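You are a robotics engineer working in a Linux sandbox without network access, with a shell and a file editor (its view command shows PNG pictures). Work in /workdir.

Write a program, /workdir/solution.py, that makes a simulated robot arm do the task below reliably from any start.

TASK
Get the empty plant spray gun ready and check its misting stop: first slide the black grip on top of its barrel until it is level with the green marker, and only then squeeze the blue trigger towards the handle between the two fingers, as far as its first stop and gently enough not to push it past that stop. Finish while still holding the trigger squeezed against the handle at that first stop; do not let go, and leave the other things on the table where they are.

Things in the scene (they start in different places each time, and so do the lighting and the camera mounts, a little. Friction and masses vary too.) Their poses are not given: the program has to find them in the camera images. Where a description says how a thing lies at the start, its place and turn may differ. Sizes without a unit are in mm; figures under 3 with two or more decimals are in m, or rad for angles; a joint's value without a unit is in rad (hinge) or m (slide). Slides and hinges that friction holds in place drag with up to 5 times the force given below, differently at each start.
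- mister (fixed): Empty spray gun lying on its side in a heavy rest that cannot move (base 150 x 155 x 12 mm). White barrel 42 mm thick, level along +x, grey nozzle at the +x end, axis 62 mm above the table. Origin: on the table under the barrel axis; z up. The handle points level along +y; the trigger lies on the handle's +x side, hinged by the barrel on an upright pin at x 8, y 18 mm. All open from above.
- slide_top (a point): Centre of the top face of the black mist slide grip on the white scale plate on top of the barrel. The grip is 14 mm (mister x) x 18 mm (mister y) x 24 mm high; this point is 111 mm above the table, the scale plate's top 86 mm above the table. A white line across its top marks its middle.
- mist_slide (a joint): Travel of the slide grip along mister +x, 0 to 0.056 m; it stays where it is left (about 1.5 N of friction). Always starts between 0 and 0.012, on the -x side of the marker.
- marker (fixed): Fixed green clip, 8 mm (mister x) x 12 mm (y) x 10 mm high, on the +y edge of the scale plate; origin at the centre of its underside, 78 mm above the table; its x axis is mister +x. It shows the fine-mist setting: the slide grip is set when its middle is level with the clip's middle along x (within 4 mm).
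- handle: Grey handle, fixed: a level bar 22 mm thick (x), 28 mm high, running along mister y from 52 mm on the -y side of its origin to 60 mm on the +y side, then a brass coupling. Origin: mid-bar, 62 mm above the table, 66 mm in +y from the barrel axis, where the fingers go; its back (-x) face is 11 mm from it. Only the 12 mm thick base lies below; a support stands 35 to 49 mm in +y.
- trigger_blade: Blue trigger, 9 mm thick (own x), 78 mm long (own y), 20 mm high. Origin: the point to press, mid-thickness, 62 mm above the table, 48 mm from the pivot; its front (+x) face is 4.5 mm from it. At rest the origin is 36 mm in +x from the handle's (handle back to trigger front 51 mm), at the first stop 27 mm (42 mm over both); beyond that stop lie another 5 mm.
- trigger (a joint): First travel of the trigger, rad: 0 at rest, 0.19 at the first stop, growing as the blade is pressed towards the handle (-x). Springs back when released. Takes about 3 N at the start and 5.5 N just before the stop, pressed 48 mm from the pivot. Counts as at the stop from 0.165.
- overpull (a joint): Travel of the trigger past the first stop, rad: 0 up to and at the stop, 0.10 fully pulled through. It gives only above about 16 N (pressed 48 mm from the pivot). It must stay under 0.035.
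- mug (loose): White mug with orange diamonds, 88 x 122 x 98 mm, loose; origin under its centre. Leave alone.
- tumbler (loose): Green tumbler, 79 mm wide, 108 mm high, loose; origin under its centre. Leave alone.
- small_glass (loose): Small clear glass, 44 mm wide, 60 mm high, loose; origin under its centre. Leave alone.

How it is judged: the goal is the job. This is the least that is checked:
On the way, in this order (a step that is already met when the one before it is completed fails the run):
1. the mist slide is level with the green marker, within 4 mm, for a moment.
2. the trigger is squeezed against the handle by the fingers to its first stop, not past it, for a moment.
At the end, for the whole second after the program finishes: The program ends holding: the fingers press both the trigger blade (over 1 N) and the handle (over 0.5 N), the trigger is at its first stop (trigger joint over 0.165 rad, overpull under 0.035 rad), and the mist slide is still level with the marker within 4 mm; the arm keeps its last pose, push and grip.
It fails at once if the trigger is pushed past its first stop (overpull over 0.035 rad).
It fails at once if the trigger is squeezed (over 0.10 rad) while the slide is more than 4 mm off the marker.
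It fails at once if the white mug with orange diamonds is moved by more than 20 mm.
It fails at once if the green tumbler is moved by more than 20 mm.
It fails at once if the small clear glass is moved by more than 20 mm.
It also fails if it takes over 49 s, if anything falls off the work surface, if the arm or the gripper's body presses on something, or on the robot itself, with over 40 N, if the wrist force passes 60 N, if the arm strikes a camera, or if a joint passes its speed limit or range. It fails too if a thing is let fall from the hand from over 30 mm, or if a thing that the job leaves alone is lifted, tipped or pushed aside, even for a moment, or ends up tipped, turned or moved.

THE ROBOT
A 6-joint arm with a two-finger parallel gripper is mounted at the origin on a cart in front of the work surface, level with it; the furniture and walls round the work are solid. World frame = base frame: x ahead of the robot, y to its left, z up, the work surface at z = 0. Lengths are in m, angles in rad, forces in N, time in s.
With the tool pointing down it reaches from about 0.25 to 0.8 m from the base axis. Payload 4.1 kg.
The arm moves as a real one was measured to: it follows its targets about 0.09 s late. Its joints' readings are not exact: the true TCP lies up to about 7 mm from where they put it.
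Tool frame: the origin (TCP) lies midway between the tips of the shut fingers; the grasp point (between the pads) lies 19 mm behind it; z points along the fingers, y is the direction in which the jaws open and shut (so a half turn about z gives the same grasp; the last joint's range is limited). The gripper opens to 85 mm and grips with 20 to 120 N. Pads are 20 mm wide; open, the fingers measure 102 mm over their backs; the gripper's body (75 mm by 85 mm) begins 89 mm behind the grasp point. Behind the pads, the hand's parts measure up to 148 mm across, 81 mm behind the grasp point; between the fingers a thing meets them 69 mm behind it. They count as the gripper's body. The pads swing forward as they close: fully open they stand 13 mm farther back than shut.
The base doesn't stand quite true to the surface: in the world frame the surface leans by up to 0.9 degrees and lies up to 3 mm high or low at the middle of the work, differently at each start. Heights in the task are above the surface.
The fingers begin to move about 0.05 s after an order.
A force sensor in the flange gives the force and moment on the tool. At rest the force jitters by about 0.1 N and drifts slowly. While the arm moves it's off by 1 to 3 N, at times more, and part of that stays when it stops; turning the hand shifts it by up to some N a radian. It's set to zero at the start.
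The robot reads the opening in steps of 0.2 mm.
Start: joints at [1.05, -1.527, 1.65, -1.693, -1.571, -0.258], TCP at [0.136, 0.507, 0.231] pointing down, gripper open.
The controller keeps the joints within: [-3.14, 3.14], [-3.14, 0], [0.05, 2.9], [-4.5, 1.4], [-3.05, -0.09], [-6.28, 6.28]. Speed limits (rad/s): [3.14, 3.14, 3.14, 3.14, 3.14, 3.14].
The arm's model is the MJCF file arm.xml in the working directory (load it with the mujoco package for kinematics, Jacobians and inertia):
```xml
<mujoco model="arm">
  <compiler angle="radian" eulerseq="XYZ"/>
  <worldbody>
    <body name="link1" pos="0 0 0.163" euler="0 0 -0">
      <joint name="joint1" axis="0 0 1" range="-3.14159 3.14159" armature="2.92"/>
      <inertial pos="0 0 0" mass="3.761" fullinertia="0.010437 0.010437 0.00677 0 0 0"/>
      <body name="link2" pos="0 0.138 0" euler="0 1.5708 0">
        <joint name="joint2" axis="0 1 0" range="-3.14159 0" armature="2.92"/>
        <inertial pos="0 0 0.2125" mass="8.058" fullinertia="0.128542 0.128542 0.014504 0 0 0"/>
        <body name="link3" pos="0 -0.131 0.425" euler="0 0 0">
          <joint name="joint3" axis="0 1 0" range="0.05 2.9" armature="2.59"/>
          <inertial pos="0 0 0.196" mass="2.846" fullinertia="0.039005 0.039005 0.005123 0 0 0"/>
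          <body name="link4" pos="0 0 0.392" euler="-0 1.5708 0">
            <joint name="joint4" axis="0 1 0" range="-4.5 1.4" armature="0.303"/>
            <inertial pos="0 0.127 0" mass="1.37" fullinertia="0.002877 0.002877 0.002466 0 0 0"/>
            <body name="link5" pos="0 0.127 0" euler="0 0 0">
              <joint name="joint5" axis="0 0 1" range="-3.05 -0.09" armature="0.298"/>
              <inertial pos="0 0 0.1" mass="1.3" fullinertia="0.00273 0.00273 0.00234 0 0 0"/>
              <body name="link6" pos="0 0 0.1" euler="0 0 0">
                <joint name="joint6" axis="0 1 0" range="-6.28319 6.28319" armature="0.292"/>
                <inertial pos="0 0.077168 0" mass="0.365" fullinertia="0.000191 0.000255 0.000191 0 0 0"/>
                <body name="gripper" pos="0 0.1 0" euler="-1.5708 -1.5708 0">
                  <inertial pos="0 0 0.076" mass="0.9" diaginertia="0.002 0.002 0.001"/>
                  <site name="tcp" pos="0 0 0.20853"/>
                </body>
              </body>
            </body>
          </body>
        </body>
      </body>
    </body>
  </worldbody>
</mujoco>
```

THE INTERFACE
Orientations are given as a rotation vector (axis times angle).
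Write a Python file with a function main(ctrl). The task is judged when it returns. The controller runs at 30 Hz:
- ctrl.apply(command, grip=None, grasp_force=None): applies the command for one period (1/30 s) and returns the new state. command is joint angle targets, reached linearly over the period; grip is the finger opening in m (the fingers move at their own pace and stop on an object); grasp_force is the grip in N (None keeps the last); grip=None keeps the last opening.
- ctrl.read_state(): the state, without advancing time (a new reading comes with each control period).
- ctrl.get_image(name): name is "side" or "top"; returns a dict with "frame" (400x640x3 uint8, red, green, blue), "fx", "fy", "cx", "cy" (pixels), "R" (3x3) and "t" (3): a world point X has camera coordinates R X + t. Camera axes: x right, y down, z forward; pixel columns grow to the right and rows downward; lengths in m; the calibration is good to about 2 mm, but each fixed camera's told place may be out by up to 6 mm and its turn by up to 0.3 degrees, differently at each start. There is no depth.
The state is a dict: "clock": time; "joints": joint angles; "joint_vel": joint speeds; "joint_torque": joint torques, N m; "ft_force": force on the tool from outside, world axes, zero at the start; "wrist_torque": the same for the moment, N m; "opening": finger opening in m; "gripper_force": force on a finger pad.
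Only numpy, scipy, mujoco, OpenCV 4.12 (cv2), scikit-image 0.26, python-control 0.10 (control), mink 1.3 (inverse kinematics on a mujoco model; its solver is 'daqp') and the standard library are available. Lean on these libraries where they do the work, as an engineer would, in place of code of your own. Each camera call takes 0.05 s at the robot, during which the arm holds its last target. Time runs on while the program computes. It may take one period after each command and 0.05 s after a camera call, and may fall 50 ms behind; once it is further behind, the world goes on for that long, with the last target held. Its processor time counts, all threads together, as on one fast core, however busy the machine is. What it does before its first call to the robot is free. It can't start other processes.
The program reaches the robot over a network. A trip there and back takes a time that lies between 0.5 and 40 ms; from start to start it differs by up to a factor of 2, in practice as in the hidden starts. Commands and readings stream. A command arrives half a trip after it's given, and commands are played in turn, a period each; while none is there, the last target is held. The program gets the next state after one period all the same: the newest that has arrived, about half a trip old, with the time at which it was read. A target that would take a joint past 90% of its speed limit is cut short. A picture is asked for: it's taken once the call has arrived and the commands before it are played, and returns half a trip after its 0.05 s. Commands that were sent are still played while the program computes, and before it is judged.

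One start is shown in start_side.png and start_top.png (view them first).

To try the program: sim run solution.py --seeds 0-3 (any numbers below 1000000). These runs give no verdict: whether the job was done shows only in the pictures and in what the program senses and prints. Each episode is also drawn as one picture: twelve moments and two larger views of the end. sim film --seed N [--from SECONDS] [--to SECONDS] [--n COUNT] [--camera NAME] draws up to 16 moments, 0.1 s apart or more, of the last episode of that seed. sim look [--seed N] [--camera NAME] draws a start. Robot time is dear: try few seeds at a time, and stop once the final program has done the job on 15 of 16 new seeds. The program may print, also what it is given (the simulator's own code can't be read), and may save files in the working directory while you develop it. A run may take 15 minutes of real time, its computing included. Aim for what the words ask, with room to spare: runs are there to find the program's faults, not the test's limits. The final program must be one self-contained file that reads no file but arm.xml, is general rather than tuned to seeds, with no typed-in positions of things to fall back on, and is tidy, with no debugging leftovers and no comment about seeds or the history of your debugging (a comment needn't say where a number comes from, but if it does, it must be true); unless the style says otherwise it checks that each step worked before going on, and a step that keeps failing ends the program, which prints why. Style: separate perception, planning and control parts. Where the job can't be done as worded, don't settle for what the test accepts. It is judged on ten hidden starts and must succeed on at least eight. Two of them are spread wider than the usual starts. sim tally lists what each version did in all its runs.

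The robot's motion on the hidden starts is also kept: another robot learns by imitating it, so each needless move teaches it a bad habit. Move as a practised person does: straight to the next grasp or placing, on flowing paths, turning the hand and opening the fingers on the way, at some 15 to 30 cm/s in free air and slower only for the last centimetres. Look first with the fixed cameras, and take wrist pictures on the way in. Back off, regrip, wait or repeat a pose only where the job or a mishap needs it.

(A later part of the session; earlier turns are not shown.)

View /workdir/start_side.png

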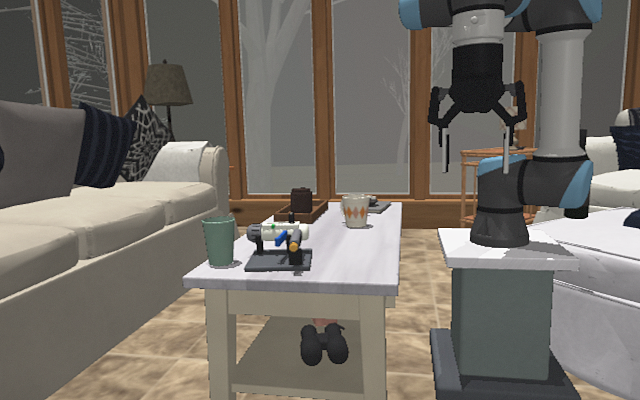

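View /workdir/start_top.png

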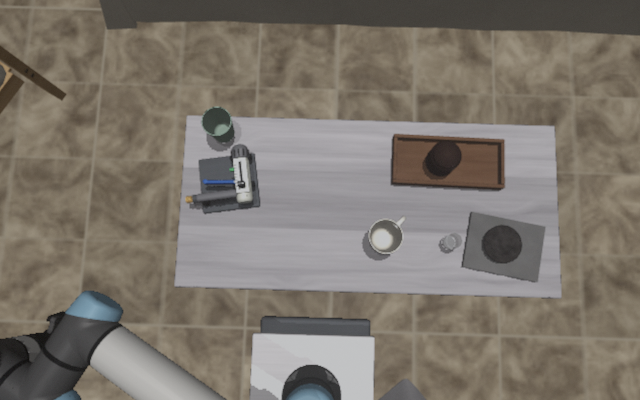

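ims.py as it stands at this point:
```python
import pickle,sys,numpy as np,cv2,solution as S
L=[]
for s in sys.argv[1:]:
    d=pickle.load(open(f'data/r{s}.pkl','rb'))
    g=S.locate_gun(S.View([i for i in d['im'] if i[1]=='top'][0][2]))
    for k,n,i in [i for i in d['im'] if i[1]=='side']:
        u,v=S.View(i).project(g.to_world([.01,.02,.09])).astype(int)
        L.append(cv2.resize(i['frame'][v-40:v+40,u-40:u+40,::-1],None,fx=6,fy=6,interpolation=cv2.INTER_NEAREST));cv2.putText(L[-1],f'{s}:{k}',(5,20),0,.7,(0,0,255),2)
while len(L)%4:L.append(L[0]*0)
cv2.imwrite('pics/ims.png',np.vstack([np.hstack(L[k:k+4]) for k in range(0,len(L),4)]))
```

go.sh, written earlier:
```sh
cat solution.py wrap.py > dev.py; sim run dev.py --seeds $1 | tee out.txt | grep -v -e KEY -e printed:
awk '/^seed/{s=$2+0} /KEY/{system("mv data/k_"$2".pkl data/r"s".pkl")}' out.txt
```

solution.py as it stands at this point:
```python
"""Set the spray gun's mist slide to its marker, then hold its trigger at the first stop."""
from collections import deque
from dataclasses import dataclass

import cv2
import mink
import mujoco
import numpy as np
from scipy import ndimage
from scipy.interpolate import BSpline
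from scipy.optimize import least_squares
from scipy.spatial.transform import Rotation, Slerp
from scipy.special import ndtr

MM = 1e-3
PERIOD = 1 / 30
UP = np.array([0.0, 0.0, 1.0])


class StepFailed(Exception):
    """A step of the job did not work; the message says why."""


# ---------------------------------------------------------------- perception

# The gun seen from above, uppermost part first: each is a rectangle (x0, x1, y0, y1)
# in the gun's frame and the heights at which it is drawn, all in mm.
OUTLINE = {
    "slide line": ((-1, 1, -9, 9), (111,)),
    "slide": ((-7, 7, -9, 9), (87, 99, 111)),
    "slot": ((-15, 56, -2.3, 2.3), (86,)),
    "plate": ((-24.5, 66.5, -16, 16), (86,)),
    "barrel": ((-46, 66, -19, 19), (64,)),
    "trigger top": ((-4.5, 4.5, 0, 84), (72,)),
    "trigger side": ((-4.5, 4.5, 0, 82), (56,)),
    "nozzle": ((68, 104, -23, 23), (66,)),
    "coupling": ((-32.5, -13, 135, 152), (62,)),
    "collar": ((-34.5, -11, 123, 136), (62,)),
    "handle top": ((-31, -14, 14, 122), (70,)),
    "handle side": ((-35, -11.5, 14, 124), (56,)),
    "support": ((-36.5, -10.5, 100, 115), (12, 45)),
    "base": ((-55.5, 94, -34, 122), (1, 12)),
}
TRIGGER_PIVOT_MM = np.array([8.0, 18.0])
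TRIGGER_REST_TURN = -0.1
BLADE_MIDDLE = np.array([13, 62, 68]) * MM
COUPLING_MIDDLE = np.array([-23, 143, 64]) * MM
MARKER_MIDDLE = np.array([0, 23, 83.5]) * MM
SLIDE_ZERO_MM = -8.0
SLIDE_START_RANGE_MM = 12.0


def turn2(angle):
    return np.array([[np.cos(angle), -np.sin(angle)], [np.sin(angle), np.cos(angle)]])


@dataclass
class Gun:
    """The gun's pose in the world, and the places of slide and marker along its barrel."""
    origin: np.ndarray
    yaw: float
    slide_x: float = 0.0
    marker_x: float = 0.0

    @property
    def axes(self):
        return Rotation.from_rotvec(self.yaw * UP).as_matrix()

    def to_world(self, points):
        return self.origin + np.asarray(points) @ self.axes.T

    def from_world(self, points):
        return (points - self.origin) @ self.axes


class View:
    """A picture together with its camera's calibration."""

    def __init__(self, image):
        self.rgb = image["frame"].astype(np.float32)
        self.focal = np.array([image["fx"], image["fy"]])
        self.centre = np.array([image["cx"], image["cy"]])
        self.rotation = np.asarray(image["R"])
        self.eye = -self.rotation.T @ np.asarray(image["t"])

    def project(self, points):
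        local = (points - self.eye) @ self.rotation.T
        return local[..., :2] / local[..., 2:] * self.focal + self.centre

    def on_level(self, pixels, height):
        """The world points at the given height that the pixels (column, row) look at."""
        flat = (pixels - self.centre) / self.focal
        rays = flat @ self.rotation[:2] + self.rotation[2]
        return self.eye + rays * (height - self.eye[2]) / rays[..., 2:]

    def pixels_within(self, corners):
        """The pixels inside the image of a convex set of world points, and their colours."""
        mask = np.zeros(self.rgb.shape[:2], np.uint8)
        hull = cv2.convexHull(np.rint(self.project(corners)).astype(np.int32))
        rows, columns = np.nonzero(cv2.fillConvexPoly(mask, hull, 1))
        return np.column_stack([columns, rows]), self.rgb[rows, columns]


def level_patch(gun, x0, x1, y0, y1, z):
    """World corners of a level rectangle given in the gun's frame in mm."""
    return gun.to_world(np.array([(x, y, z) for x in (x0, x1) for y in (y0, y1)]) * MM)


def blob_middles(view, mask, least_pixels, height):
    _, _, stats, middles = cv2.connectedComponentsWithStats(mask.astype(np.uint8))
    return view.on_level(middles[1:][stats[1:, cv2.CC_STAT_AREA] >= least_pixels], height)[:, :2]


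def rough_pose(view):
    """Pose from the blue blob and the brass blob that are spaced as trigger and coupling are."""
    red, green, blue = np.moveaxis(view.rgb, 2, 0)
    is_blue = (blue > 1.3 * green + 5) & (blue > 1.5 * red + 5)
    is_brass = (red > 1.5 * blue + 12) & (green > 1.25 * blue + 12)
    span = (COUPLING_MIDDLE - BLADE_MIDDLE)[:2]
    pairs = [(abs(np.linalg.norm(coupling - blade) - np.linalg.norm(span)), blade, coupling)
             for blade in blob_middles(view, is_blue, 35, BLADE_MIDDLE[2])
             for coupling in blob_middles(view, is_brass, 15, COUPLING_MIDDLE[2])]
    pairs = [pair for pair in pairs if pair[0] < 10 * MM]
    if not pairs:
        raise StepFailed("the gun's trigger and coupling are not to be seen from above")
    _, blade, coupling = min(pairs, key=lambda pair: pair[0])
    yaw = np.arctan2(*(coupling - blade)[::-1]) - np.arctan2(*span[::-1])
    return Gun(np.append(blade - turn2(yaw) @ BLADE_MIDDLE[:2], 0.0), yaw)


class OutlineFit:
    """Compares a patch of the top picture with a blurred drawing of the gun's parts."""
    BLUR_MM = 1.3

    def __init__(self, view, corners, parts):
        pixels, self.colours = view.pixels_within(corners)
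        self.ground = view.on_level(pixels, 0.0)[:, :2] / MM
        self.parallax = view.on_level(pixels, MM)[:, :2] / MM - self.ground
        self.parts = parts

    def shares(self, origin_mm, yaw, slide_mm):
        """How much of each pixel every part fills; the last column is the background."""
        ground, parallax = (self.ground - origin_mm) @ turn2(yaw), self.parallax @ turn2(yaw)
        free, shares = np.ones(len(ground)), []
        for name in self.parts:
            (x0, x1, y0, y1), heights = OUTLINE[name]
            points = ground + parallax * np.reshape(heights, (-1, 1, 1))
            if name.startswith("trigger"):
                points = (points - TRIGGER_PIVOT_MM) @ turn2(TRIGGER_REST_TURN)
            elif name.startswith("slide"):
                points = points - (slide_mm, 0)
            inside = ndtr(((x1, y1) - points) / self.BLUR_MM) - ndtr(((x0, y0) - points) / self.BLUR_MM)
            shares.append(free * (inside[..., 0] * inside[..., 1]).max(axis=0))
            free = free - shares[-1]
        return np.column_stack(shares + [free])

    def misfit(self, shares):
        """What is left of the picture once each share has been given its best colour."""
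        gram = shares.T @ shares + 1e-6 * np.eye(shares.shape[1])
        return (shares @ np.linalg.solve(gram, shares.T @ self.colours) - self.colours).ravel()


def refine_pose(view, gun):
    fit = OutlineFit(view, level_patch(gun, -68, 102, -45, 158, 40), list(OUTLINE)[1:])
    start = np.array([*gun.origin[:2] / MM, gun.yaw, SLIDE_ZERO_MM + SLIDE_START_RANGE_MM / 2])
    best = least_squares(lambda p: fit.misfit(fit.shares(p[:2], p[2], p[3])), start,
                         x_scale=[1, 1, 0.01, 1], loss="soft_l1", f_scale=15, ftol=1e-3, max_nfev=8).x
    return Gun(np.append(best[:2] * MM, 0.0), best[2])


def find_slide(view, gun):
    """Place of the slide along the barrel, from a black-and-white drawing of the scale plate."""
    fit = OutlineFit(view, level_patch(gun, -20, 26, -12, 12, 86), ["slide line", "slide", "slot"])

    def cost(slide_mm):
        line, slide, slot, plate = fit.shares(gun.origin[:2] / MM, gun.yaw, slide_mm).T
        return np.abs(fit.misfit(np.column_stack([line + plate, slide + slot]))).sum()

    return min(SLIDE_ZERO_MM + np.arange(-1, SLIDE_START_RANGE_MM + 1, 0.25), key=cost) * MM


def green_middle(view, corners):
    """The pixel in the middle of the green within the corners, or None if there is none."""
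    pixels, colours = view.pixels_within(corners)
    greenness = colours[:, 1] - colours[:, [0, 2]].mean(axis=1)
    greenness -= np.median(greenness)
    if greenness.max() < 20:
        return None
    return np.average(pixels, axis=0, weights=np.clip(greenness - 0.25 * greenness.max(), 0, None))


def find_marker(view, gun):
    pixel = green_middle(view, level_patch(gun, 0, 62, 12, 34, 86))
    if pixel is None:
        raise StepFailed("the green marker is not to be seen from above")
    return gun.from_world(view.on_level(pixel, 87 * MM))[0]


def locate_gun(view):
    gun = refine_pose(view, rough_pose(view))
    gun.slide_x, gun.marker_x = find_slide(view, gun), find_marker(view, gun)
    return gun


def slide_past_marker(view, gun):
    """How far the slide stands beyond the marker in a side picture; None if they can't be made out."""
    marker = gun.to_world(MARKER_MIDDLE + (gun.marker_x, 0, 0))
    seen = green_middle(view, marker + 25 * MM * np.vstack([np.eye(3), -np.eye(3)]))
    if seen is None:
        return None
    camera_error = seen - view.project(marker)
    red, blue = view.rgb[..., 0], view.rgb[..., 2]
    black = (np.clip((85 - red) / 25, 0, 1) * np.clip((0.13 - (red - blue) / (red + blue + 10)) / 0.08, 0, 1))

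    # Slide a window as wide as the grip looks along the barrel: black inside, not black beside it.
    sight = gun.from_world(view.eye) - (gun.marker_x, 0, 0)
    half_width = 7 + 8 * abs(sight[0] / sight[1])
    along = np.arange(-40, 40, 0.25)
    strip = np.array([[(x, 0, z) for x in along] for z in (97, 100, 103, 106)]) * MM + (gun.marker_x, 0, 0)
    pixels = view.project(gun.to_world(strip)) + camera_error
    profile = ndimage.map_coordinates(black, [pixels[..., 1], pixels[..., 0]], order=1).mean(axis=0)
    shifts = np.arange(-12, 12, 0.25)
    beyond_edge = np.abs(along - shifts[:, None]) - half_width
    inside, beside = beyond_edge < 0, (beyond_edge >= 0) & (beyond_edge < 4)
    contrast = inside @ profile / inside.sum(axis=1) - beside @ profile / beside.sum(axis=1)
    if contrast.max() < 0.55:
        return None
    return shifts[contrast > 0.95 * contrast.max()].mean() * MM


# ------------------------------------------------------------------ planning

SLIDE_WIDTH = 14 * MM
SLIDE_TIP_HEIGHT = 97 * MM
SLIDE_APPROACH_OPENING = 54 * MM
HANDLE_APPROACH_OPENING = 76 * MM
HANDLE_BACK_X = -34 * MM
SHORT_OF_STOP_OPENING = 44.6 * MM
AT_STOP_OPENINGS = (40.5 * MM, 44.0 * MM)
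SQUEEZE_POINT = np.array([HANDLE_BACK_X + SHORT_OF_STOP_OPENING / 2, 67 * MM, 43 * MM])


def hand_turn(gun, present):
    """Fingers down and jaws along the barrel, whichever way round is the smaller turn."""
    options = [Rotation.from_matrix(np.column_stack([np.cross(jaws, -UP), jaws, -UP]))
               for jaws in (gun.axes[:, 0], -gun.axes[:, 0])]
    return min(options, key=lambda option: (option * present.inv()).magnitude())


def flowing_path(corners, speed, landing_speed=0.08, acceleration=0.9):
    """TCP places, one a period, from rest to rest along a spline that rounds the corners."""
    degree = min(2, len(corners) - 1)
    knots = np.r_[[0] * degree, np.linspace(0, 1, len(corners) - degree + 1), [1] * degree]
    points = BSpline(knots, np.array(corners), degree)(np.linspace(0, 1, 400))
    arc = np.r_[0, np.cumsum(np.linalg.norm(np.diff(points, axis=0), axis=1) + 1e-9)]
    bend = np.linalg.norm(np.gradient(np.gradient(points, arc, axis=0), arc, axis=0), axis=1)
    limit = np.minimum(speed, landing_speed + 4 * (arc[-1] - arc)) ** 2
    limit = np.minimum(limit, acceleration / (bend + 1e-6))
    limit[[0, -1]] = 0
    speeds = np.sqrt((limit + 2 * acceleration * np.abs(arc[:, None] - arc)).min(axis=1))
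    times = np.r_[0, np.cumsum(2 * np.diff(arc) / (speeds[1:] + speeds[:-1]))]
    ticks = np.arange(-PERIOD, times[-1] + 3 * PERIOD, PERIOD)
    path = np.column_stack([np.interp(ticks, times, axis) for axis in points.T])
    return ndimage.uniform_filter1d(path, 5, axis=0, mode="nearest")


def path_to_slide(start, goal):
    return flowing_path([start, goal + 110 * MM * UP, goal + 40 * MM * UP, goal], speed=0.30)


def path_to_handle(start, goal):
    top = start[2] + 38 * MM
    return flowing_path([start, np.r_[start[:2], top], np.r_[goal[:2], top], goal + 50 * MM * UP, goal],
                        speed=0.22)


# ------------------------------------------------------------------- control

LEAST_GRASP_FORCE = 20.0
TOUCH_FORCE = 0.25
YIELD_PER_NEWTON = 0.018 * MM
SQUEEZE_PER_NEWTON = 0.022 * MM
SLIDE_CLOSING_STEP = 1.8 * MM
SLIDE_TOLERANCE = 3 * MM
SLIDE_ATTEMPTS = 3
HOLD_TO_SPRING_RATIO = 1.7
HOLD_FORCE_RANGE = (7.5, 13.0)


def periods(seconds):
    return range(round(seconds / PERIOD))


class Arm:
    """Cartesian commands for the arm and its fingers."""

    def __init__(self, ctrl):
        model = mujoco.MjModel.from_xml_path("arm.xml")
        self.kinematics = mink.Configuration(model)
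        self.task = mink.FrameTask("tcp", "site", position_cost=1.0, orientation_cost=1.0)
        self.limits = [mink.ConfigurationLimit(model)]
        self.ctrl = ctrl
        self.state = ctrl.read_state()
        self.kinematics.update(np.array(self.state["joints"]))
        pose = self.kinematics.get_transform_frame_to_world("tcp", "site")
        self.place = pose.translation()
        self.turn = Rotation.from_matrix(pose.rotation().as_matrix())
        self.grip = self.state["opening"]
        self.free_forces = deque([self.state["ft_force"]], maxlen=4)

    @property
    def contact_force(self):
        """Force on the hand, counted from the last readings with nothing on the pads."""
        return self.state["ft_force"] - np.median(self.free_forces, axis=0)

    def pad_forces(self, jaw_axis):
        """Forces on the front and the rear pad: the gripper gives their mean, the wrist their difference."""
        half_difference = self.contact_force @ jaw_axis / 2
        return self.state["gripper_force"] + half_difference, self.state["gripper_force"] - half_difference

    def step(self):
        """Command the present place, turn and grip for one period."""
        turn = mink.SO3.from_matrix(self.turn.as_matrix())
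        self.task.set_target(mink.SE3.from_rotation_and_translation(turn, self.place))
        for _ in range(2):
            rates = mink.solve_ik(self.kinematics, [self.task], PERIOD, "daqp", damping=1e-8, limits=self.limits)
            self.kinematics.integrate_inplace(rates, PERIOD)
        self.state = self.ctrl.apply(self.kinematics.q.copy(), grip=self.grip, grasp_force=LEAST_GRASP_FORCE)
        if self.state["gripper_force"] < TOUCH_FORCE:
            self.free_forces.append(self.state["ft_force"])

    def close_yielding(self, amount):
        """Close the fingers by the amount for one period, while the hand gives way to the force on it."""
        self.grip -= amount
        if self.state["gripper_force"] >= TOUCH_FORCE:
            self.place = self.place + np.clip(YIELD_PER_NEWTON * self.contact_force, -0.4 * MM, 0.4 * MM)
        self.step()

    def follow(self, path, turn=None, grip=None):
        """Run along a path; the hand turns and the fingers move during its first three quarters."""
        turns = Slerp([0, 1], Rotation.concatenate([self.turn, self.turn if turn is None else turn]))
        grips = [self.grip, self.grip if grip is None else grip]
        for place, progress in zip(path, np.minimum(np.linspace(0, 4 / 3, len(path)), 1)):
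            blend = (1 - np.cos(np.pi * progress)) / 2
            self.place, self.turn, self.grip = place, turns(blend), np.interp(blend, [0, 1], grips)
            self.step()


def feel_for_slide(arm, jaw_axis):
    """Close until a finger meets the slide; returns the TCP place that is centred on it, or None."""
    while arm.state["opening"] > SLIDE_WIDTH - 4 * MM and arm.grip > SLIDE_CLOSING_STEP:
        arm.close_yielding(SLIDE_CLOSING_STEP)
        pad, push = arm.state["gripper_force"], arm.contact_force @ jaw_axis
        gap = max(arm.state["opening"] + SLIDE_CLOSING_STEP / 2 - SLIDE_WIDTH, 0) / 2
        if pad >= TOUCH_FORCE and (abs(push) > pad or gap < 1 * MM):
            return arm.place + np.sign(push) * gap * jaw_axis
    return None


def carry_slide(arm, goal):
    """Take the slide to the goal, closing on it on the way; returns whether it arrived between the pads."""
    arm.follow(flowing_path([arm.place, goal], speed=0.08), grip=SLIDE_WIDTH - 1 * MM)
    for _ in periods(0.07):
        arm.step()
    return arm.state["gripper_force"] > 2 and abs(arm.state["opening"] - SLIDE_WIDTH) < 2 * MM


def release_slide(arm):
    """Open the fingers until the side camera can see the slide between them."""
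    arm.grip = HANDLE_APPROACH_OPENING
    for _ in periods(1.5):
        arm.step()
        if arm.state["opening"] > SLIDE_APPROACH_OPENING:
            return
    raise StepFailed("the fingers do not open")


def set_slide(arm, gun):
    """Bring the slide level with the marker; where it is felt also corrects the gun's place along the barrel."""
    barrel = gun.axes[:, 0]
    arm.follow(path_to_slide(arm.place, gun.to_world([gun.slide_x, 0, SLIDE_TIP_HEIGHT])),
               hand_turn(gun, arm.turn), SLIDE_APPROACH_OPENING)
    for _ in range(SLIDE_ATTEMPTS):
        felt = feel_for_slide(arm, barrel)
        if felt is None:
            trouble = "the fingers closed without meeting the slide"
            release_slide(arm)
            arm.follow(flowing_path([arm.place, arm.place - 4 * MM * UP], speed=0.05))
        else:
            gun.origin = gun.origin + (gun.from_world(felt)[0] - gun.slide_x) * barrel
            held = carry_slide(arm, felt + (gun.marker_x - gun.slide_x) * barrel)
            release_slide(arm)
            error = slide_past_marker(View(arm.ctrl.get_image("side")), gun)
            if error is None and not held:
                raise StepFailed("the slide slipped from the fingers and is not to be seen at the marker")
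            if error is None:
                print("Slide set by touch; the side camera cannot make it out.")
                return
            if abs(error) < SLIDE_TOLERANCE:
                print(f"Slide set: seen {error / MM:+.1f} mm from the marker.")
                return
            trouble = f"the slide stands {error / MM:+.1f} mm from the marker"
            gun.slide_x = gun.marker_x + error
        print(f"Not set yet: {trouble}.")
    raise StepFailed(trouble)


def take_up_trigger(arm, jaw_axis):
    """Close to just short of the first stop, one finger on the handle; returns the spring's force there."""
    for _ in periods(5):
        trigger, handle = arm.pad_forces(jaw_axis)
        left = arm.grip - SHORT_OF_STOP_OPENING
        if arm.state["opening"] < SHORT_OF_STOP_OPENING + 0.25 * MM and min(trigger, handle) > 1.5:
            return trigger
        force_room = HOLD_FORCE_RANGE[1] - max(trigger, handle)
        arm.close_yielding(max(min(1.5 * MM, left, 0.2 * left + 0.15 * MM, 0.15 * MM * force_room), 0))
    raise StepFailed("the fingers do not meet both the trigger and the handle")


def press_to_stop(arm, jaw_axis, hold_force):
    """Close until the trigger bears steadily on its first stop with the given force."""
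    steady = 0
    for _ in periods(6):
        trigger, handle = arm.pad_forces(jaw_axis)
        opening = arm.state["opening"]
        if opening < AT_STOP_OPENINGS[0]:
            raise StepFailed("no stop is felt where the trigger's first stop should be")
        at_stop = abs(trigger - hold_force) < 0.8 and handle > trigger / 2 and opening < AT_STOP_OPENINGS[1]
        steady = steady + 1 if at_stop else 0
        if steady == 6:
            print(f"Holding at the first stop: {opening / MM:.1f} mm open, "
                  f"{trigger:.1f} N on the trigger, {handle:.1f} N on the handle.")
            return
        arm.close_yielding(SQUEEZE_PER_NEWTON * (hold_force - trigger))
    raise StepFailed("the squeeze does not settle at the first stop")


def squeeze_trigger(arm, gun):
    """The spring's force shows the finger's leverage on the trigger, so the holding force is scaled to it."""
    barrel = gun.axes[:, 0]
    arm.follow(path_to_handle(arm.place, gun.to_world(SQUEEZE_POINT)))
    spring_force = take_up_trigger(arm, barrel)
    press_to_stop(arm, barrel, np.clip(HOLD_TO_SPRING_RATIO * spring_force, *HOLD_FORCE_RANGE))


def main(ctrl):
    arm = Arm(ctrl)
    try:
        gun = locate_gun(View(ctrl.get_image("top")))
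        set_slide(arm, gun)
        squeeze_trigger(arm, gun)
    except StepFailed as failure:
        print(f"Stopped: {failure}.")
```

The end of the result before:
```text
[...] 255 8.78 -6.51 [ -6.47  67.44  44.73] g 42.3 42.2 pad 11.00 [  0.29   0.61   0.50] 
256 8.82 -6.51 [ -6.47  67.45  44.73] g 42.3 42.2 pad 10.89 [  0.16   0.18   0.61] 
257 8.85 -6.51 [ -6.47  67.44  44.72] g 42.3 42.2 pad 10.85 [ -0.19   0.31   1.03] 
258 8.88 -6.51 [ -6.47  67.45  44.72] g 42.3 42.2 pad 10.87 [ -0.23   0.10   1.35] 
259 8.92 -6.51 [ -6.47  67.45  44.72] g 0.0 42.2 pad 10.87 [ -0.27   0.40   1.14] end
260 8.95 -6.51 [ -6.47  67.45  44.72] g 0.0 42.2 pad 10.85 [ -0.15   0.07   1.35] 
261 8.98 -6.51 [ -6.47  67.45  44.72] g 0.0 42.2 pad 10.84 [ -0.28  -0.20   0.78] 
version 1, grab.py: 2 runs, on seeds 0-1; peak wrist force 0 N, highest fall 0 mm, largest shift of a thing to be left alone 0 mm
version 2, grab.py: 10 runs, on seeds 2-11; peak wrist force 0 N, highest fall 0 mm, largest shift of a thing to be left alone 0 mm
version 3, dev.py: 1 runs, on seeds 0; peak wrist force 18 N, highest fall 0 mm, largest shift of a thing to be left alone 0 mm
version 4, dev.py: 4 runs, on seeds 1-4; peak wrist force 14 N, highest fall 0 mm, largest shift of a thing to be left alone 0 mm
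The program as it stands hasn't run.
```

```bash
cd /workdir; python - <<'E'
s=open('solution.py').read()
def r(a,b):
    global s
    assert s.count(a)==1,a
    s=s.replace(a,b)
r('[0, 23, 83.5]','[0, 24.5, 83.5]')
r('''        at_stop = abs(trigger - hold_force) < 0.8 and handle > trigger / 2 and opening < AT_STOP_OPENINGS[1]
''','''        lacking = hold_force - trigger
        firm = -2.0 < lacking < 0.8
        at_stop = firm and handle > trigger / 2 and opening < AT_STOP_OPENINGS[1]
''')
r('''        arm.close_yielding(SQUEEZE_PER_NEWTON * (hold_force - trigger))
''','''        closing = SQUEEZE_PER_NEWTON * lacking
        arm.close_yielding(max(closing, CREEP_STEP) if lacking > 2 else closing)
''')
r('SLIDE_CLOSING_STEP = 1.8','CREEP_STEP = 0.09 * MM\nSLIDE_CLOSING_STEP = 1.8')
open('solution.py','w').write(s)
E
sh go.sh 100-107 | grep -v drawn; python audit.py $(seq 100 107); python ims.py $(seq 100 107)
```

View /workdir/pics/ims.png

View /workdir/pics/audit.png

```text
seed 100: ran (13.97 s, 0.08 s of it while the program computed)
  peaks (forces smoothed over 0.04 s; joint_speed as a share of its limit): {'wrist_N': 10.53, 'joint_speed': 0.31}
    Slide set by touch; the side camera cannot make it out.
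    Holding at the first stop: 42.6 mm open, 14.0 N on the trigger, 14.5 N on the handle.
    HOLD t 8.6 pad 14.2..14.3 open 42.6..42.6 [-0.9  0.5  0.8]
seed 101: ran (13.36 s, 0.11 s of it while the program computed)
  peaks (forces smoothed over 0.04 s; joint_speed as a share of its limit): {'wrist_N': 14.38, 'joint_speed': 0.32}
    Slide set: seen +1.9 mm from the marker.
    Holding at the first stop: 42.2 mm open, 11.9 N on the trigger, 12.1 N on the handle.
    HOLD t 8.2 pad 12.0..12.0 open 42.2..42.2 [-2.1 -0.6  0.1]
seed 102: ran (13.54 s, 0.12 s of it while the program computed)
  peaks (forces smoothed over 0.04 s; joint_speed as a share of its limit): {'wrist_N': 7.62, 'joint_speed': 0.32}
    Slide set by touch; the side camera cannot make it out.
    Holding at the first stop: 41.9 mm open, 10.1 N on the trigger, 10.3 N on the handle.
    HOLD t 8.3 pad 10.2..10.2 open 41.9..41.9 [0.3 0.4 0.2]
seed 103: ran (14.27 s, 0.07 s of it while the program computed)
  peaks (forces smoothed over 0.04 s; joint_speed as a share of its limit): {'wrist_N': 16.19, 'joint_speed': 0.39}
    Slide set: seen -1.1 mm from the marker.
    Holding at the first stop: 41.6 mm open, 9.3 N on the trigger, 9.7 N on the handle.
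    HOLD t 8.9 pad 9.5..9.5 open 41.6..41.6 [-0.9  0.7 -0.4]
seed 104: ran (12.79 s, 0.1 s of it while the program computed)
  peaks (forces smoothed over 0.04 s; joint_speed as a share of its limit): {'wrist_N': 10.63, 'joint_speed': 0.31}
    Slide set: seen +1.6 mm from the marker.
    Holding at the first stop: 42.1 mm open, 12.2 N on the trigger, 12.5 N on the handle.
    HOLD t 7.8 pad 12.3..12.4 open 42.1..42.1 [-0.4  0.4  0.2]
seed 105: ran (13.62 s, 0.09 s of it while the program computed)
  peaks (forces smoothed over 0.04 s; joint_speed as a share of its limit): {'wrist_N': 11.15, 'joint_speed': 0.32}
    Slide set: seen +0.8 mm from the marker.
    Holding at the first stop: 41.6 mm open, 9.8 N on the trigger, 10.1 N on the handle.
    HOLD t 8.4 pad 10.0..10.0 open 41.6..41.6 [-0.5  0.2 -0.1]
seed 106: ran (14.41 s, 0.09 s of it while the program computed)
  peaks (forces smoothed over 0.04 s; joint_speed as a share of its limit): {'wrist_N': 10.97, 'joint_speed': 0.35}
    Slide set: seen +0.0 mm from the marker.
    Holding at the first stop: 42.4 mm open, 12.8 N on the trigger, 13.3 N on the handle.
    HOLD t 8.8 pad 12.9..13.0 open 42.4..42.4 [-1.  -0.5  0.4]
seed 107: ran (13.34 s, 0.09 s of it while the program computed)
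  peaks (forces smoothed over 0.04 s; joint_speed as a share of its limit): {'wrist_N': 12.57, 'joint_speed': 0.35}
    Slide set: seen -1.5 mm from the marker.
    Holding at the first stop: 42.4 mm open, 12.9 N on the trigger, 13.2 N on the handle.
    HOLD t 8.2 pad 13.1..13.2 open 42.4..42.4 [0.5 0.3 0.2]
8 run
100 yaw -0.46 travel 39.2 top err -0.4 side None  trig peak 14.2 end 13.9, 0.6/1.2 mm earlier 9.7/9.2
101 yaw 0.09 travel 21.3 top err 1.1 side 1.9  trig peak 12.0 end 11.7, 0.6/1.2 mm earlier 7.4/7.0
102 yaw -0.21 travel 29.3 top err -0.6 side None  trig peak 10.2 end 10.1, 0.6/1.2 mm earlier 6.3/6.0
103 yaw 0.36 travel 36.3 top err -0.5 side -1.1  trig peak 9.5 end 9.3, 0.6/1.2 mm earlier 5.8/5.7
104 yaw -0.38 travel 26.6 top err -1.4 side 1.6  trig peak 12.3 end 12.1, 0.6/1.2 mm earlier 7.2/7.0
105 yaw -0.00 travel 27.5 top err 0.2 side 0.9  trig peak 9.9 end 9.8, 0.6/1.2 mm earlier 5.6/5.4
106 yaw -0.04 travel 43.2 top err -0.2 side 0.0  trig peak 13.0 end 12.9, 0.6/1.2 mm earlier 8.0/7.7
107 yaw 0.23 travel 34.8 top err -1.3 side -1.5  trig peak 13.2 end 12.9, 0.6/1.2 mm earlier 8.5/8.2
```

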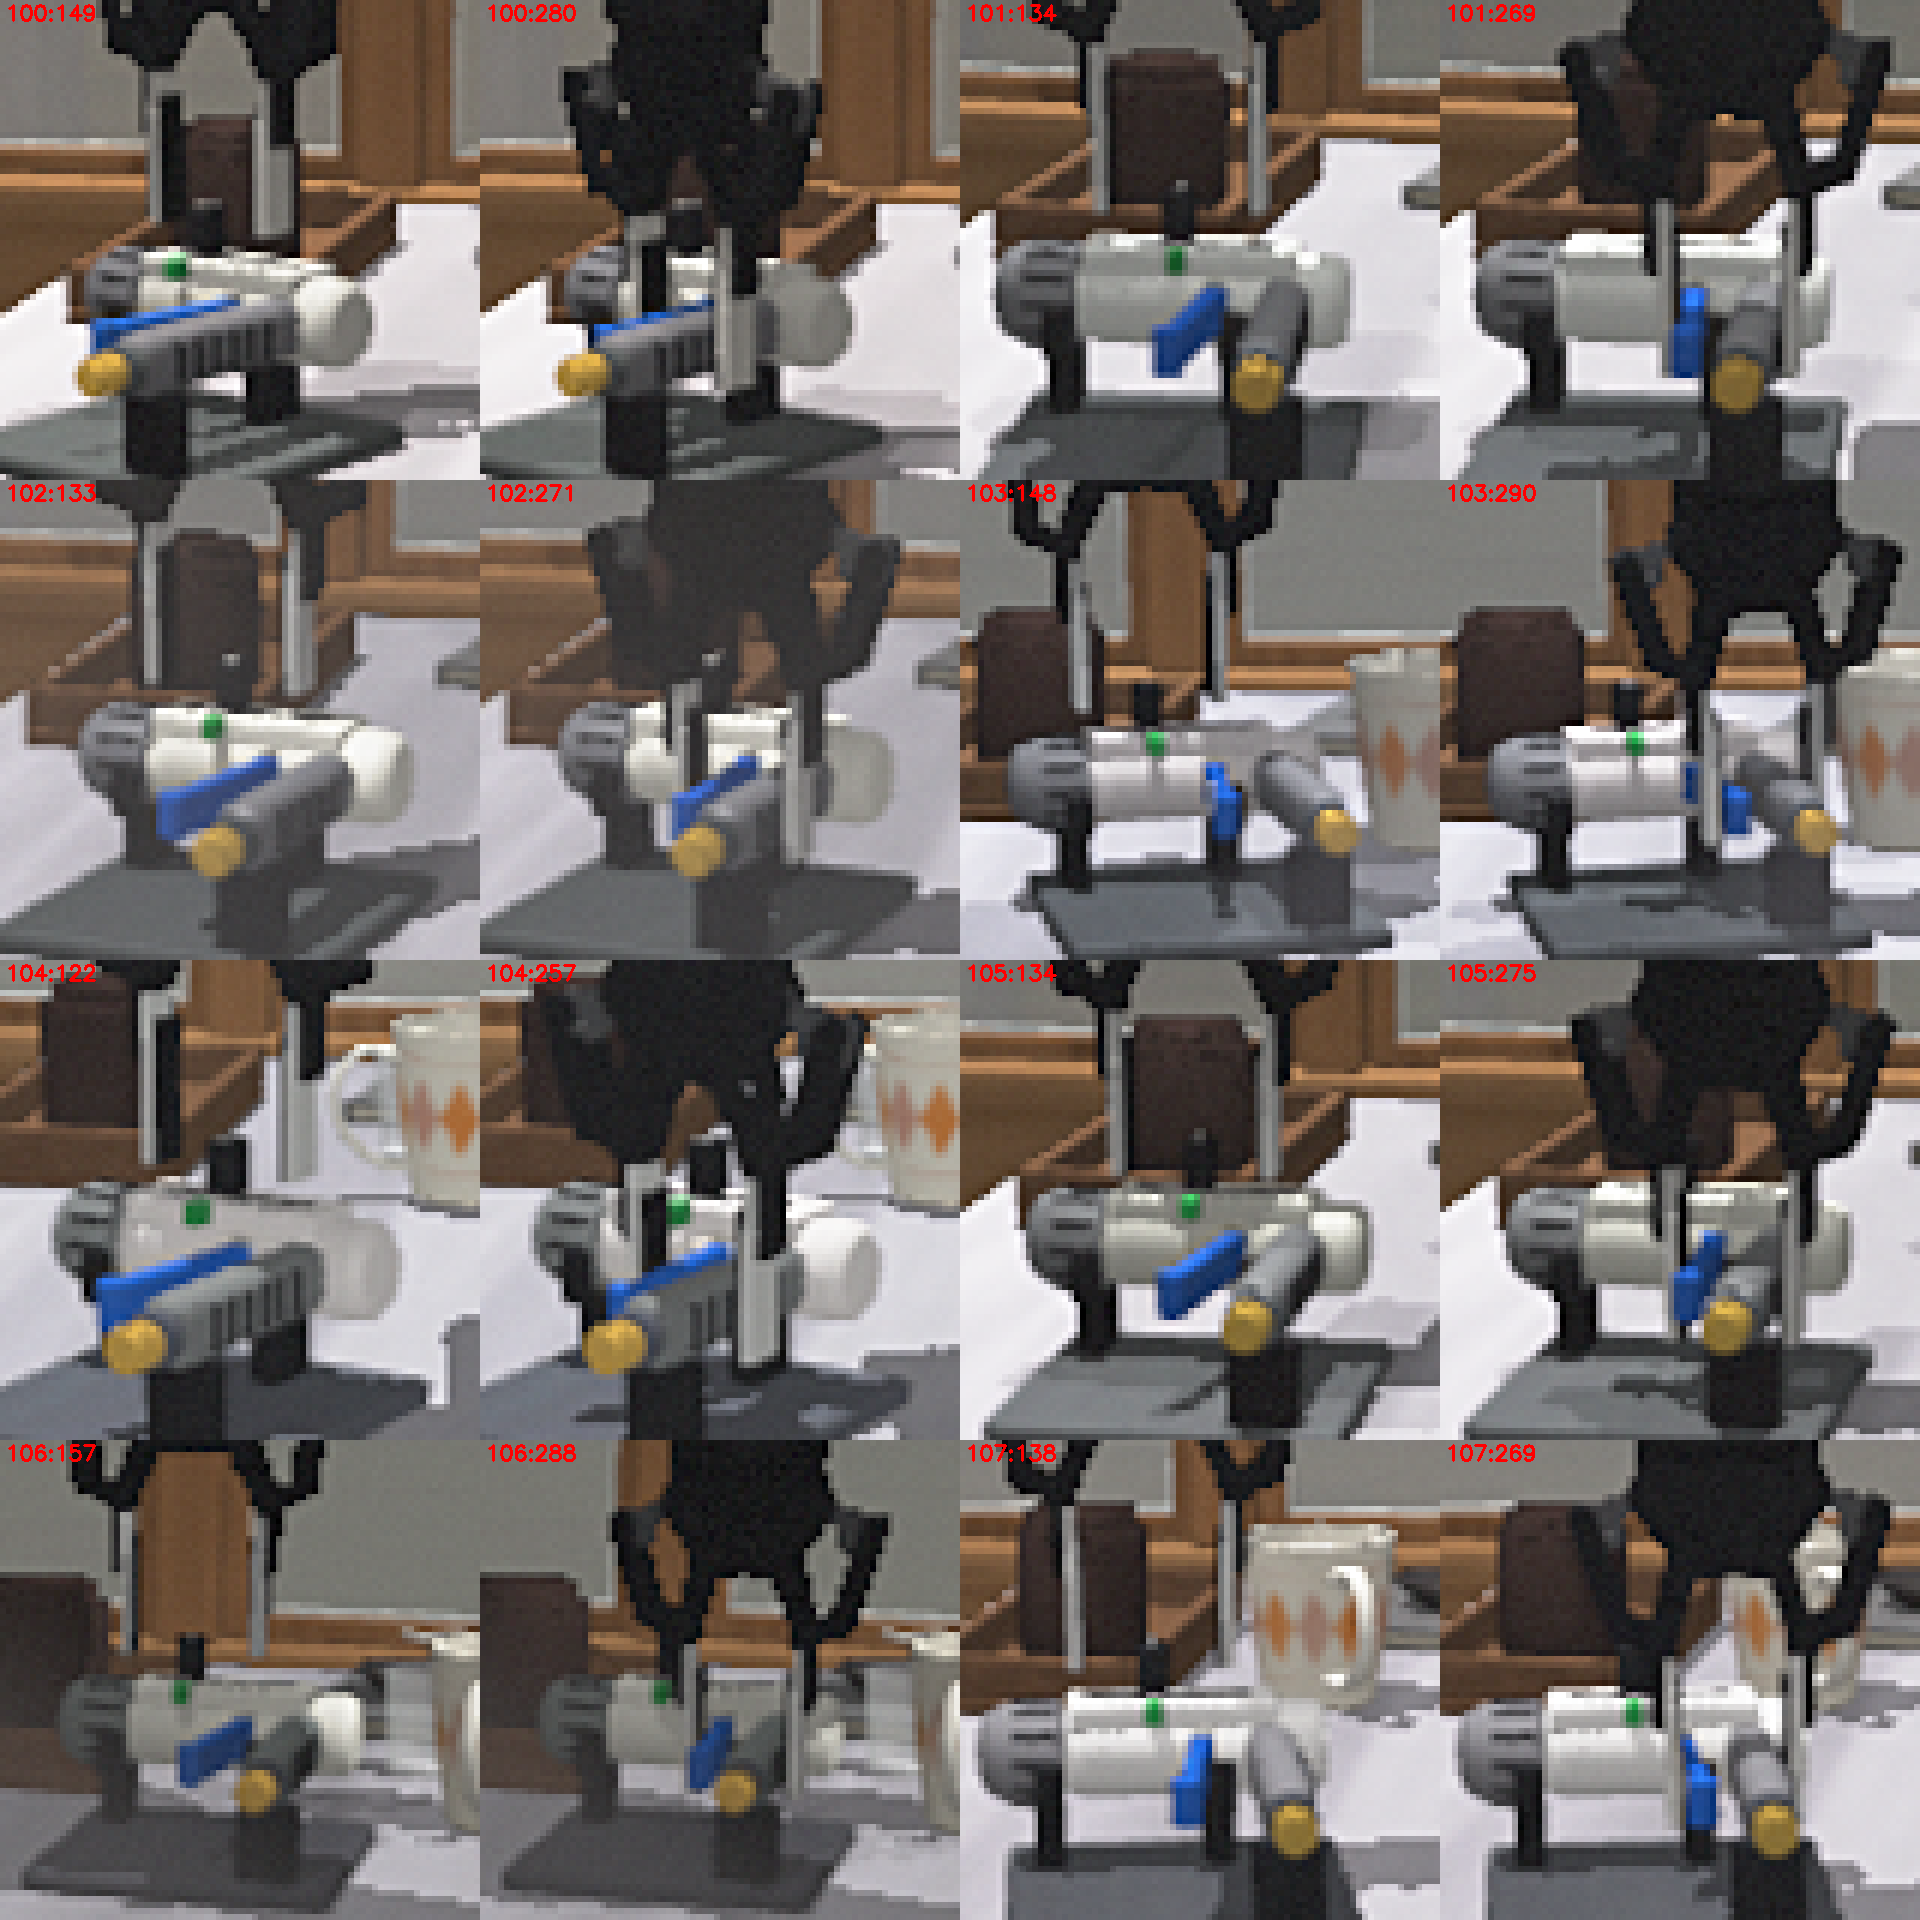

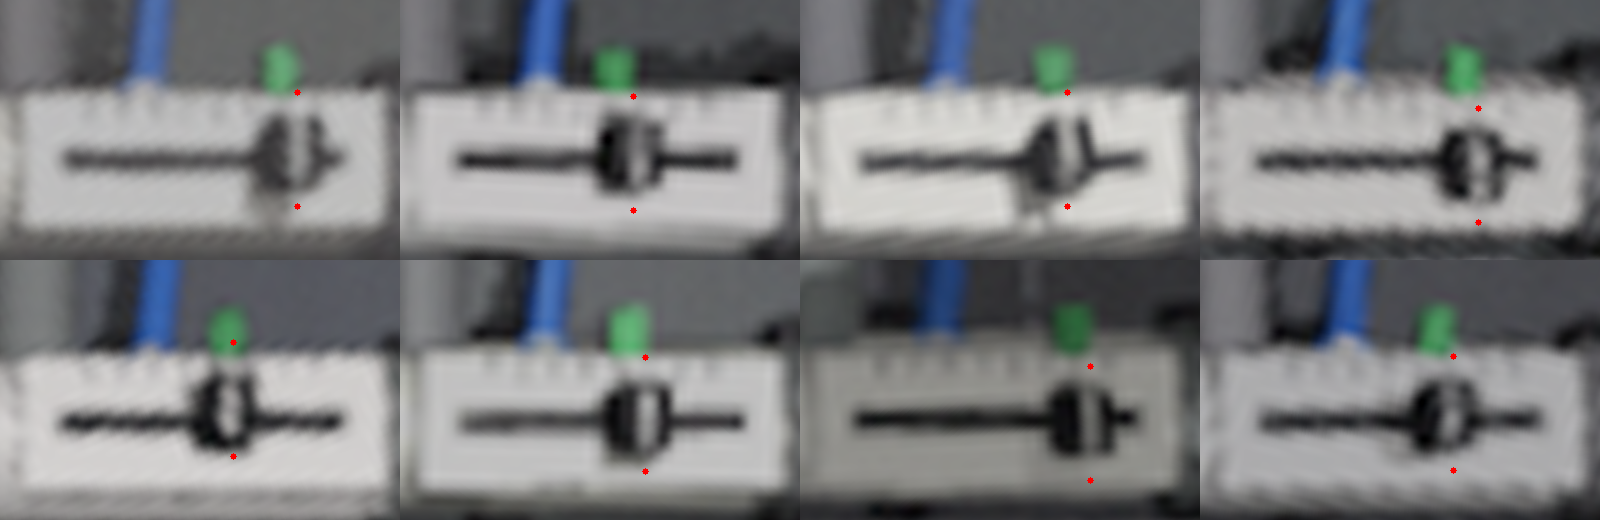

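```bash
cd /workdir; cat > stress.py <<'E'
import pickle,numpy as np,solution as S
I=[pickle.load(open(f'data/s{i}.pkl','rb'))['top'] for i in range(12)]+[pickle.load(open(f'data/r{i}.pkl','rb'))['im'][0][2] for i in range(100,108)]
G=[S.locate_gun(S.View(i)) for i in I];rng=np.random.default_rng(0)
for n,f in dict(dark=lambda x:x*.5,haze=lambda x:x*.7+50,bright=lambda x:x*1.5,warm=lambda x:x*[1.15,1,.85],cool=lambda x:x*[.85,1,1.15],noise=lambda x:x+rng.normal(0,5,x.shape)).items():
    E=[];bad=[]
    for k,(i,g) in enumerate(zip(I,G)):
        try:
            h=S.locate_gun(S.View({**i,'frame':f(i['frame'].astype(float)).clip(0,255).astype('u1')}))
            E.append([np.linalg.norm(h.origin-g.origin)*1e3,np.degrees(h.yaw-g.yaw),1e3*(h.marker_x-h.slide_x-g.marker_x+g.slide_x)])
        except S.StepFailed as e: bad.append((k,str(e)[:12]))
    print(n,np.abs(E).max(0).round(2),bad)
E
OMP_NUM_THREADS=1 python stress.py
```

```text
dark [0.05 0.03 0.23] [(6, "the gun's tr"), (10, "the gun's tr"), (12, "the gun's tr"), (14, "the gun's tr")]
Traceback (most recent call last):
  File "/workdir/stress.py", line 11, in <module>
    print(n,np.abs(E).max(0).round(2),bad)
            ~~~~~~~~~~~~~^^^
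ValueError: zero-size array to reduction operation maximum which has no identity
```

```bash
cd /workdir; python - <<'E'
s=open('solution.py').read()
def r(a,b):
    global s
    assert s.count(a)==1,a
    s=s.replace(a,b)
a=s.index('def blob_middles');b=s.index('    yaw = np.arctan2(*(coupling')
s=s[:a]+'''def strongest_blob(view, tint, height):
    """World x and y of the middle of the blob round the strongest tint."""
    smooth = cv2.blur(tint, (3, 3))
    peak = np.unravel_index(smooth.argmax(), smooth.shape)
    labels, _ = ndimage.label(smooth >= 0.6 * smooth[peak])
    rows, columns = np.nonzero(labels == labels[peak])
    return view.on_level(np.array([columns.mean(), rows.mean()]), height)[:2]


def rough_pose(view):
    """Pose from the bluest blob, the trigger, and the yellowest one at the coupling's distance from it."""
    red, green, blue = np.moveaxis(view.rgb, 2, 0)
    span = (COUPLING_MIDDLE - BLADE_MIDDLE)[:2]
    spacing = np.linalg.norm(span)
    blade = strongest_blob(view, ndimage.white_tophat(blue - green, 13), BLADE_MIDDLE[2])
    pixels = np.dstack(np.indices(red.shape)[::-1])
    distance = np.linalg.norm(view.on_level(pixels, COUPLING_MIDDLE[2])[..., :2] - blade, axis=2)
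    yellow = ndimage.white_tophat(np.minimum(red, green) - blue, 13)
    coupling = strongest_blob(view, yellow * (np.abs(distance - spacing) < 18 * MM), COUPLING_MIDDLE[2])
    if abs(np.linalg.norm(coupling - blade) - spacing) > 8 * MM:
        raise StepFailed("the gun's trigger and coupling are not to be seen from above")
'''+s[b:]
r('[0, 24.5, 83.5]','[0, 24, 83.5]')
r('greenness.max() < 20','greenness.max() < 15')
r('''            gun.slide_x = gun.marker_x + error
''','''            # If the slide was felt to arrive, touch and sight disagree: take the mean of the two.
            gun.slide_x = gun.marker_x + (error / 2 if held else error)
''')
open('solution.py','w').write(s)
E
OMP_NUM_THREADS=1 python stress.py;  python audit.py 1 2 3 4 $(seq 100 107) | cut -c1-60
# fault injection: wrong slide estimate (7 mm) to exercise the correction
cp solution.py keep.py; sed -i 's/^        set_slide(arm, gun)/        gun.slide_x += 7 * MM\n&/' solution.py; sh go.sh 3; cp keep.py solution.py; python audit.py 3
```

```text
dark [0.05 0.04 0.24] []
haze [0.04 0.02 0.04] []
bright [0.25 0.11 0.3 ] []
warm [0.05 0.06 0.25] []
cool [0.06 0.02 0.23] []
noise [0.06 0.04 0.6 ] []
1 yaw 0.45 travel 26.3 top err -0.4 side -0.1  trig peak 8.8
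2 yaw -0.42 travel 35.5 top err 0.3 side -0.6  trig peak 9.9
3 yaw 0.08 travel 18.9 top err -0.9 side 0.1  trig peak 11.3
4 yaw -0.43 travel 28.4 top err -0.5 side -1.1  trig peak 12
100 yaw -0.46 travel 39.2 top err -0.4 side None  trig peak 
101 yaw 0.09 travel 21.3 top err 1.1 side 1.6  trig peak 12.
102 yaw -0.21 travel 29.3 top err -0.6 side None  trig peak 
103 yaw 0.36 travel 36.3 top err -0.5 side -0.9  trig peak 9
104 yaw -0.38 travel 26.6 top err -1.4 side 1.2  trig peak 1
105 yaw -0.00 travel 27.5 top err 0.2 side 0.8  trig peak 9.
106 yaw -0.04 travel 43.2 top err -0.2 side -0.2  trig peak 
107 yaw 0.23 travel 34.8 top err -1.3 side -1.5  trig peak 1
seed 3: ran (16.72 s, 0.11 s of it while the program computed)
  peaks (forces smoothed over 0.04 s; joint_speed as a share of its limit): {'wrist_N': 10.24, 'joint_speed': 0.33}
    Not set yet: the slide stands -8.0 mm from the marker.
    Not set yet: the slide stands -3.6 mm from the marker.
    Slide set: seen -2.6 mm from the marker.
    Holding at the first stop: 42.6 mm open, 10.9 N on the trigger, 11.3 N on the handle.
    HOLD t 11.7 pad 11.2..11.2 open 42.6..42.6 [-0.8 -0.1 -0. ]
seed 3 drawn, picture: /workdir/pics/film_26_3.png
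1 run
3 yaw 0.08 travel 18.9 top err -2.8 side -7.9  trig peak 11.1 end 10.9, 0.6/1.2 mm earlier 7.3/7.2
```

```bash
cd /workdir; python - <<'E'
s=open('solution.py').read()
def r(a,b):
    global s
    assert s.count(a)==1,a
    s=s.replace(a,b)
assert '+= 7 * MM' not in s
r('''            # If the slide was felt to arrive, touch and sight disagree: take the mean of the two.
            gun.slide_x = gun.marker_x + (error / 2 if held else error)
''','''            gun.slide_x = gun.marker_x + error - np.sign(error) * SIDE_VIEW_NOISE
''')
r('SLIDE_ATTEMPTS = 3','SIDE_VIEW_NOISE = 1.2 * MM\nSLIDE_ATTEMPTS = 3')
open('solution.py','w').write(s)
E
sed 's/^        set_slide(arm, gun)/        gun.slide_x += 7 * MM\n&/' solution.py > fault.py; sim run fault.py --seeds 3
sim run solution.py --seeds 200-215 | tee final.txt | grep -v printed:; sim tally
```

```text
seed 3: ran (10.82 s, 0.11 s of it while the program computed)
  peaks (forces smoothed over 0.04 s; joint_speed as a share of its limit): {'wrist_N': 10.24, 'joint_speed': 0.32}
  printed:
    Not set yet: the slide stands -8.0 mm from the marker.
    Slide set: seen -0.6 mm from the marker.
    Holding at the first stop: 42.6 mm open, 11.6 N on the trigger, 12.2 N on the handle.
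seed 3 drawn, picture: /workdir/pics/film_27_3.png
1 run
seed 200: ran (10.13 s, 0.14 s of it while the program computed)
  peaks (forces smoothed over 0.04 s; joint_speed as a share of its limit): {'wrist_N': 10.42, 'joint_speed': 0.23}
    Slide set: seen +0.8 mm from the marker.
    Holding at the first stop: 42.6 mm open, 12.7 N on the trigger, 12.9 N on the handle.
seed 201: ran (10.14 s, 0.13 s of it while the program computed)
  peaks (forces smoothed over 0.04 s; joint_speed as a share of its limit): {'wrist_N': 11.8, 'joint_speed': 0.3}
    Slide set: seen -1.0 mm from the marker.
    Holding at the first stop: 42.1 mm open, 10.7 N on the trigger, 10.8 N on the handle.
seed 202: ran (10.1 s, 0.13 s of it while the program computed)
  peaks (forces smoothed over 0.04 s; joint_speed as a share of its limit): {'wrist_N': 8.84, 'joint_speed': 0.35}
    Slide set: seen +1.9 mm from the marker.
    Holding at the first stop: 42.1 mm open, 12.1 N on the trigger, 12.4 N on the handle.
seed 203: ran (10.17 s, 0.13 s of it while the program computed)
  peaks (forces smoothed over 0.04 s; joint_speed as a share of its limit): {'wrist_N': 9.48, 'joint_speed': 0.22}
    Slide set: seen -0.1 mm from the marker.
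    Holding at the first stop: 41.9 mm open, 8.9 N on the trigger, 9.3 N on the handle.
seed 204: ran (9.43 s, 0.16 s of it while the program computed)
  peaks (forces smoothed over 0.04 s; joint_speed as a share of its limit): {'wrist_N': 10.84, 'joint_speed': 0.21}
    Slide set: seen +0.0 mm from the marker.
    Holding at the first stop: 42.2 mm open, 12.7 N on the trigger, 13.1 N on the handle.
seed 205: ran (9.65 s, 0.12 s of it while the program computed)
  peaks (forces smoothed over 0.04 s; joint_speed as a share of its limit): {'wrist_N': 12.12, 'joint_speed': 0.23}
    Slide set: seen -1.4 mm from the marker.
    Holding at the first stop: 42.2 mm open, 10.3 N on the trigger, 10.9 N on the handle.
seed 206: ran (9.94 s, 0.13 s of it while the program computed)
  peaks (forces smoothed over 0.04 s; joint_speed as a share of its limit): {'wrist_N': 9.87, 'joint_speed': 0.26}
    Slide set by touch; the side camera cannot make it out.
    Holding at the first stop: 42.2 mm open, 12.1 N on the trigger, 12.2 N on the handle.
seed 207: ran (9.85 s, 0.14 s of it while the program computed)
  peaks (forces smoothed over 0.04 s; joint_speed as a share of its limit): {'wrist_N': 7.23, 'joint_speed': 0.31}
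    Slide set by touch; the side camera cannot make it out.
    Holding at the first stop: 42.1 mm open, 11.8 N on the trigger, 11.8 N on the handle.
seed 208: ran (10.37 s, 0.11 s of it while the program computed)
  peaks (forces smoothed over 0.04 s; joint_speed as a share of its limit): {'wrist_N': 8.16, 'joint_speed': 0.28}
    Slide set: seen +0.0 mm from the marker.
    Holding at the first stop: 42.1 mm open, 11.7 N on the trigger, 11.7 N on the handle.
seed 209: ran (9.58 s, 0.12 s of it while the program computed)
  peaks (forces smoothed over 0.04 s; joint_speed as a share of its limit): {'wrist_N': 9.8, 'joint_speed': 0.21}
    Slide set by touch; the side camera cannot make it out.
    Holding at the first stop: 42.4 mm open, 13.2 N on the trigger, 13.1 N on the handle.
seed 210: ran (9.75 s, 0.12 s of it while the program computed)
  peaks (forces smoothed over 0.04 s; joint_speed as a share of its limit): {'wrist_N': 9.18, 'joint_speed': 0.29}
    Slide set: seen -1.0 mm from the marker.
    Holding at the first stop: 42.6 mm open, 13.9 N on the trigger, 13.6 N on the handle.
seed 211: ran (9.66 s, 0.16 s of it while the program computed)
  peaks (forces smoothed over 0.04 s; joint_speed as a share of its limit): {'wrist_N': 9.34, 'joint_speed': 0.34}
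    Slide set: seen +0.0 mm from the marker.
    Holding at the first stop: 42.2 mm open, 12.2 N on the trigger, 12.6 N on the handle.
seed 212: ran (10.11 s, 0.14 s of it while the program computed)
  peaks (forces smoothed over 0.04 s; joint_speed as a share of its limit): {'wrist_N': 9.35, 'joint_speed': 0.34}
    Slide set by touch; the side camera cannot make it out.
    Holding at the first stop: 42.4 mm open, 10.9 N on the trigger, 11.0 N on the handle.
seed 213: ran (9.87 s, 0.14 s of it while the program computed)
  peaks (forces smoothed over 0.04 s; joint_speed as a share of its limit): {'wrist_N': 7.87, 'joint_speed': 0.24}
    Slide set: seen +0.1 mm from the marker.
    Holding at the first stop: 42.1 mm open, 10.5 N on the trigger, 11.1 N on the handle.
seed 214: ran (9.47 s, 0.14 s of it while the program computed)
  peaks (forces smoothed over 0.04 s; joint_speed as a share of its limit): {'wrist_N': 15.3, 'joint_speed': 0.39}
    Slide set by touch; the side camera cannot make it out.
    Holding at the first stop: 42.4 mm open, 12.5 N on the trigger, 12.9 N on the handle.
seed 215: ran (10.11 s, 0.14 s of it while the program computed)
  peaks (forces smoothed over 0.04 s; joint_speed as a share of its limit): {'wrist_N': 6.37, 'joint_speed': 0.35}
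    Slide set: seen -1.5 mm from the marker.
    Holding at the first stop: 41.9 mm open, 10.0 N on the trigger, 10.3 N on the handle.
seed 200 drawn, picture: /workdir/pics/film_43_200.png
seed 201 drawn, picture: /workdir/pics/film_43_201.png
seed 202 drawn, picture: /workdir/pics/film_43_202.png
seed 203 drawn, picture: /workdir/pics/film_43_203.png
seed 204 drawn, picture: /workdir/pics/film_43_204.png
seed 205 drawn, picture: /workdir/pics/film_43_205.png
seed 206 drawn, picture: /workdir/pics/film_43_206.png
seed 207 drawn, picture: /workdir/pics/film_43_207.png
seed 208 drawn, picture: /workdir/pics/film_43_208.png
seed 209 drawn, picture: /workdir/pics/film_43_209.png
seed 210 drawn, picture: /workdir/pics/film_43_210.png
seed 211 drawn, picture: /workdir/pics/film_43_211.png
seed 212 drawn, picture: /workdir/pics/film_43_212.png
seed 213 drawn, picture: /workdir/pics/film_43_213.png
seed 214 drawn, picture: /workdir/pics/film_43_214.png
seed 215 drawn, picture: /workdir/pics/film_43_215.png
16 run
version 1, grab.py: 2 runs, on seeds 0-1; peak wrist force 0 N, highest fall 0 mm, largest shift of a thing to be left alone 0 mm
version 2, grab.py: 10 runs, on seeds 2-11; peak wrist force 0 N, highest fall 0 mm, largest shift of a thing to be left alone 0 mm
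version 3, dev.py: 1 runs, on seeds 0; peak wrist force 18 N, highest fall 0 mm, largest shift of a thing to be left alone 0 mm
version 4, dev.py: 4 runs, on seeds 1-4; peak wrist force 14 N, highest fall 0 mm, largest shift of a thing to be left alone 0 mm
version 5, dev.py: 8 runs, on seeds 100-107; peak wrist force 16 N, highest fall 0 mm, largest shift of a thing to be left alone 0 mm
version 6, dev.py: 1 runs, on seeds 3; peak wrist force 10 N, highest fall 0 mm, largest shift of a thing to be left alone 0 mm
version 7, fault.py: 1 runs, on seeds 3; peak wrist force 10 N, highest fall 0 mm, largest shift of a thing to be left alone 0 mm
version 8, solution.py as it stands: 16 runs, on seeds 200-215; peak wrist force 15 N, highest fall 0 mm, largest shift of a thing to be left alone 0 mm
```

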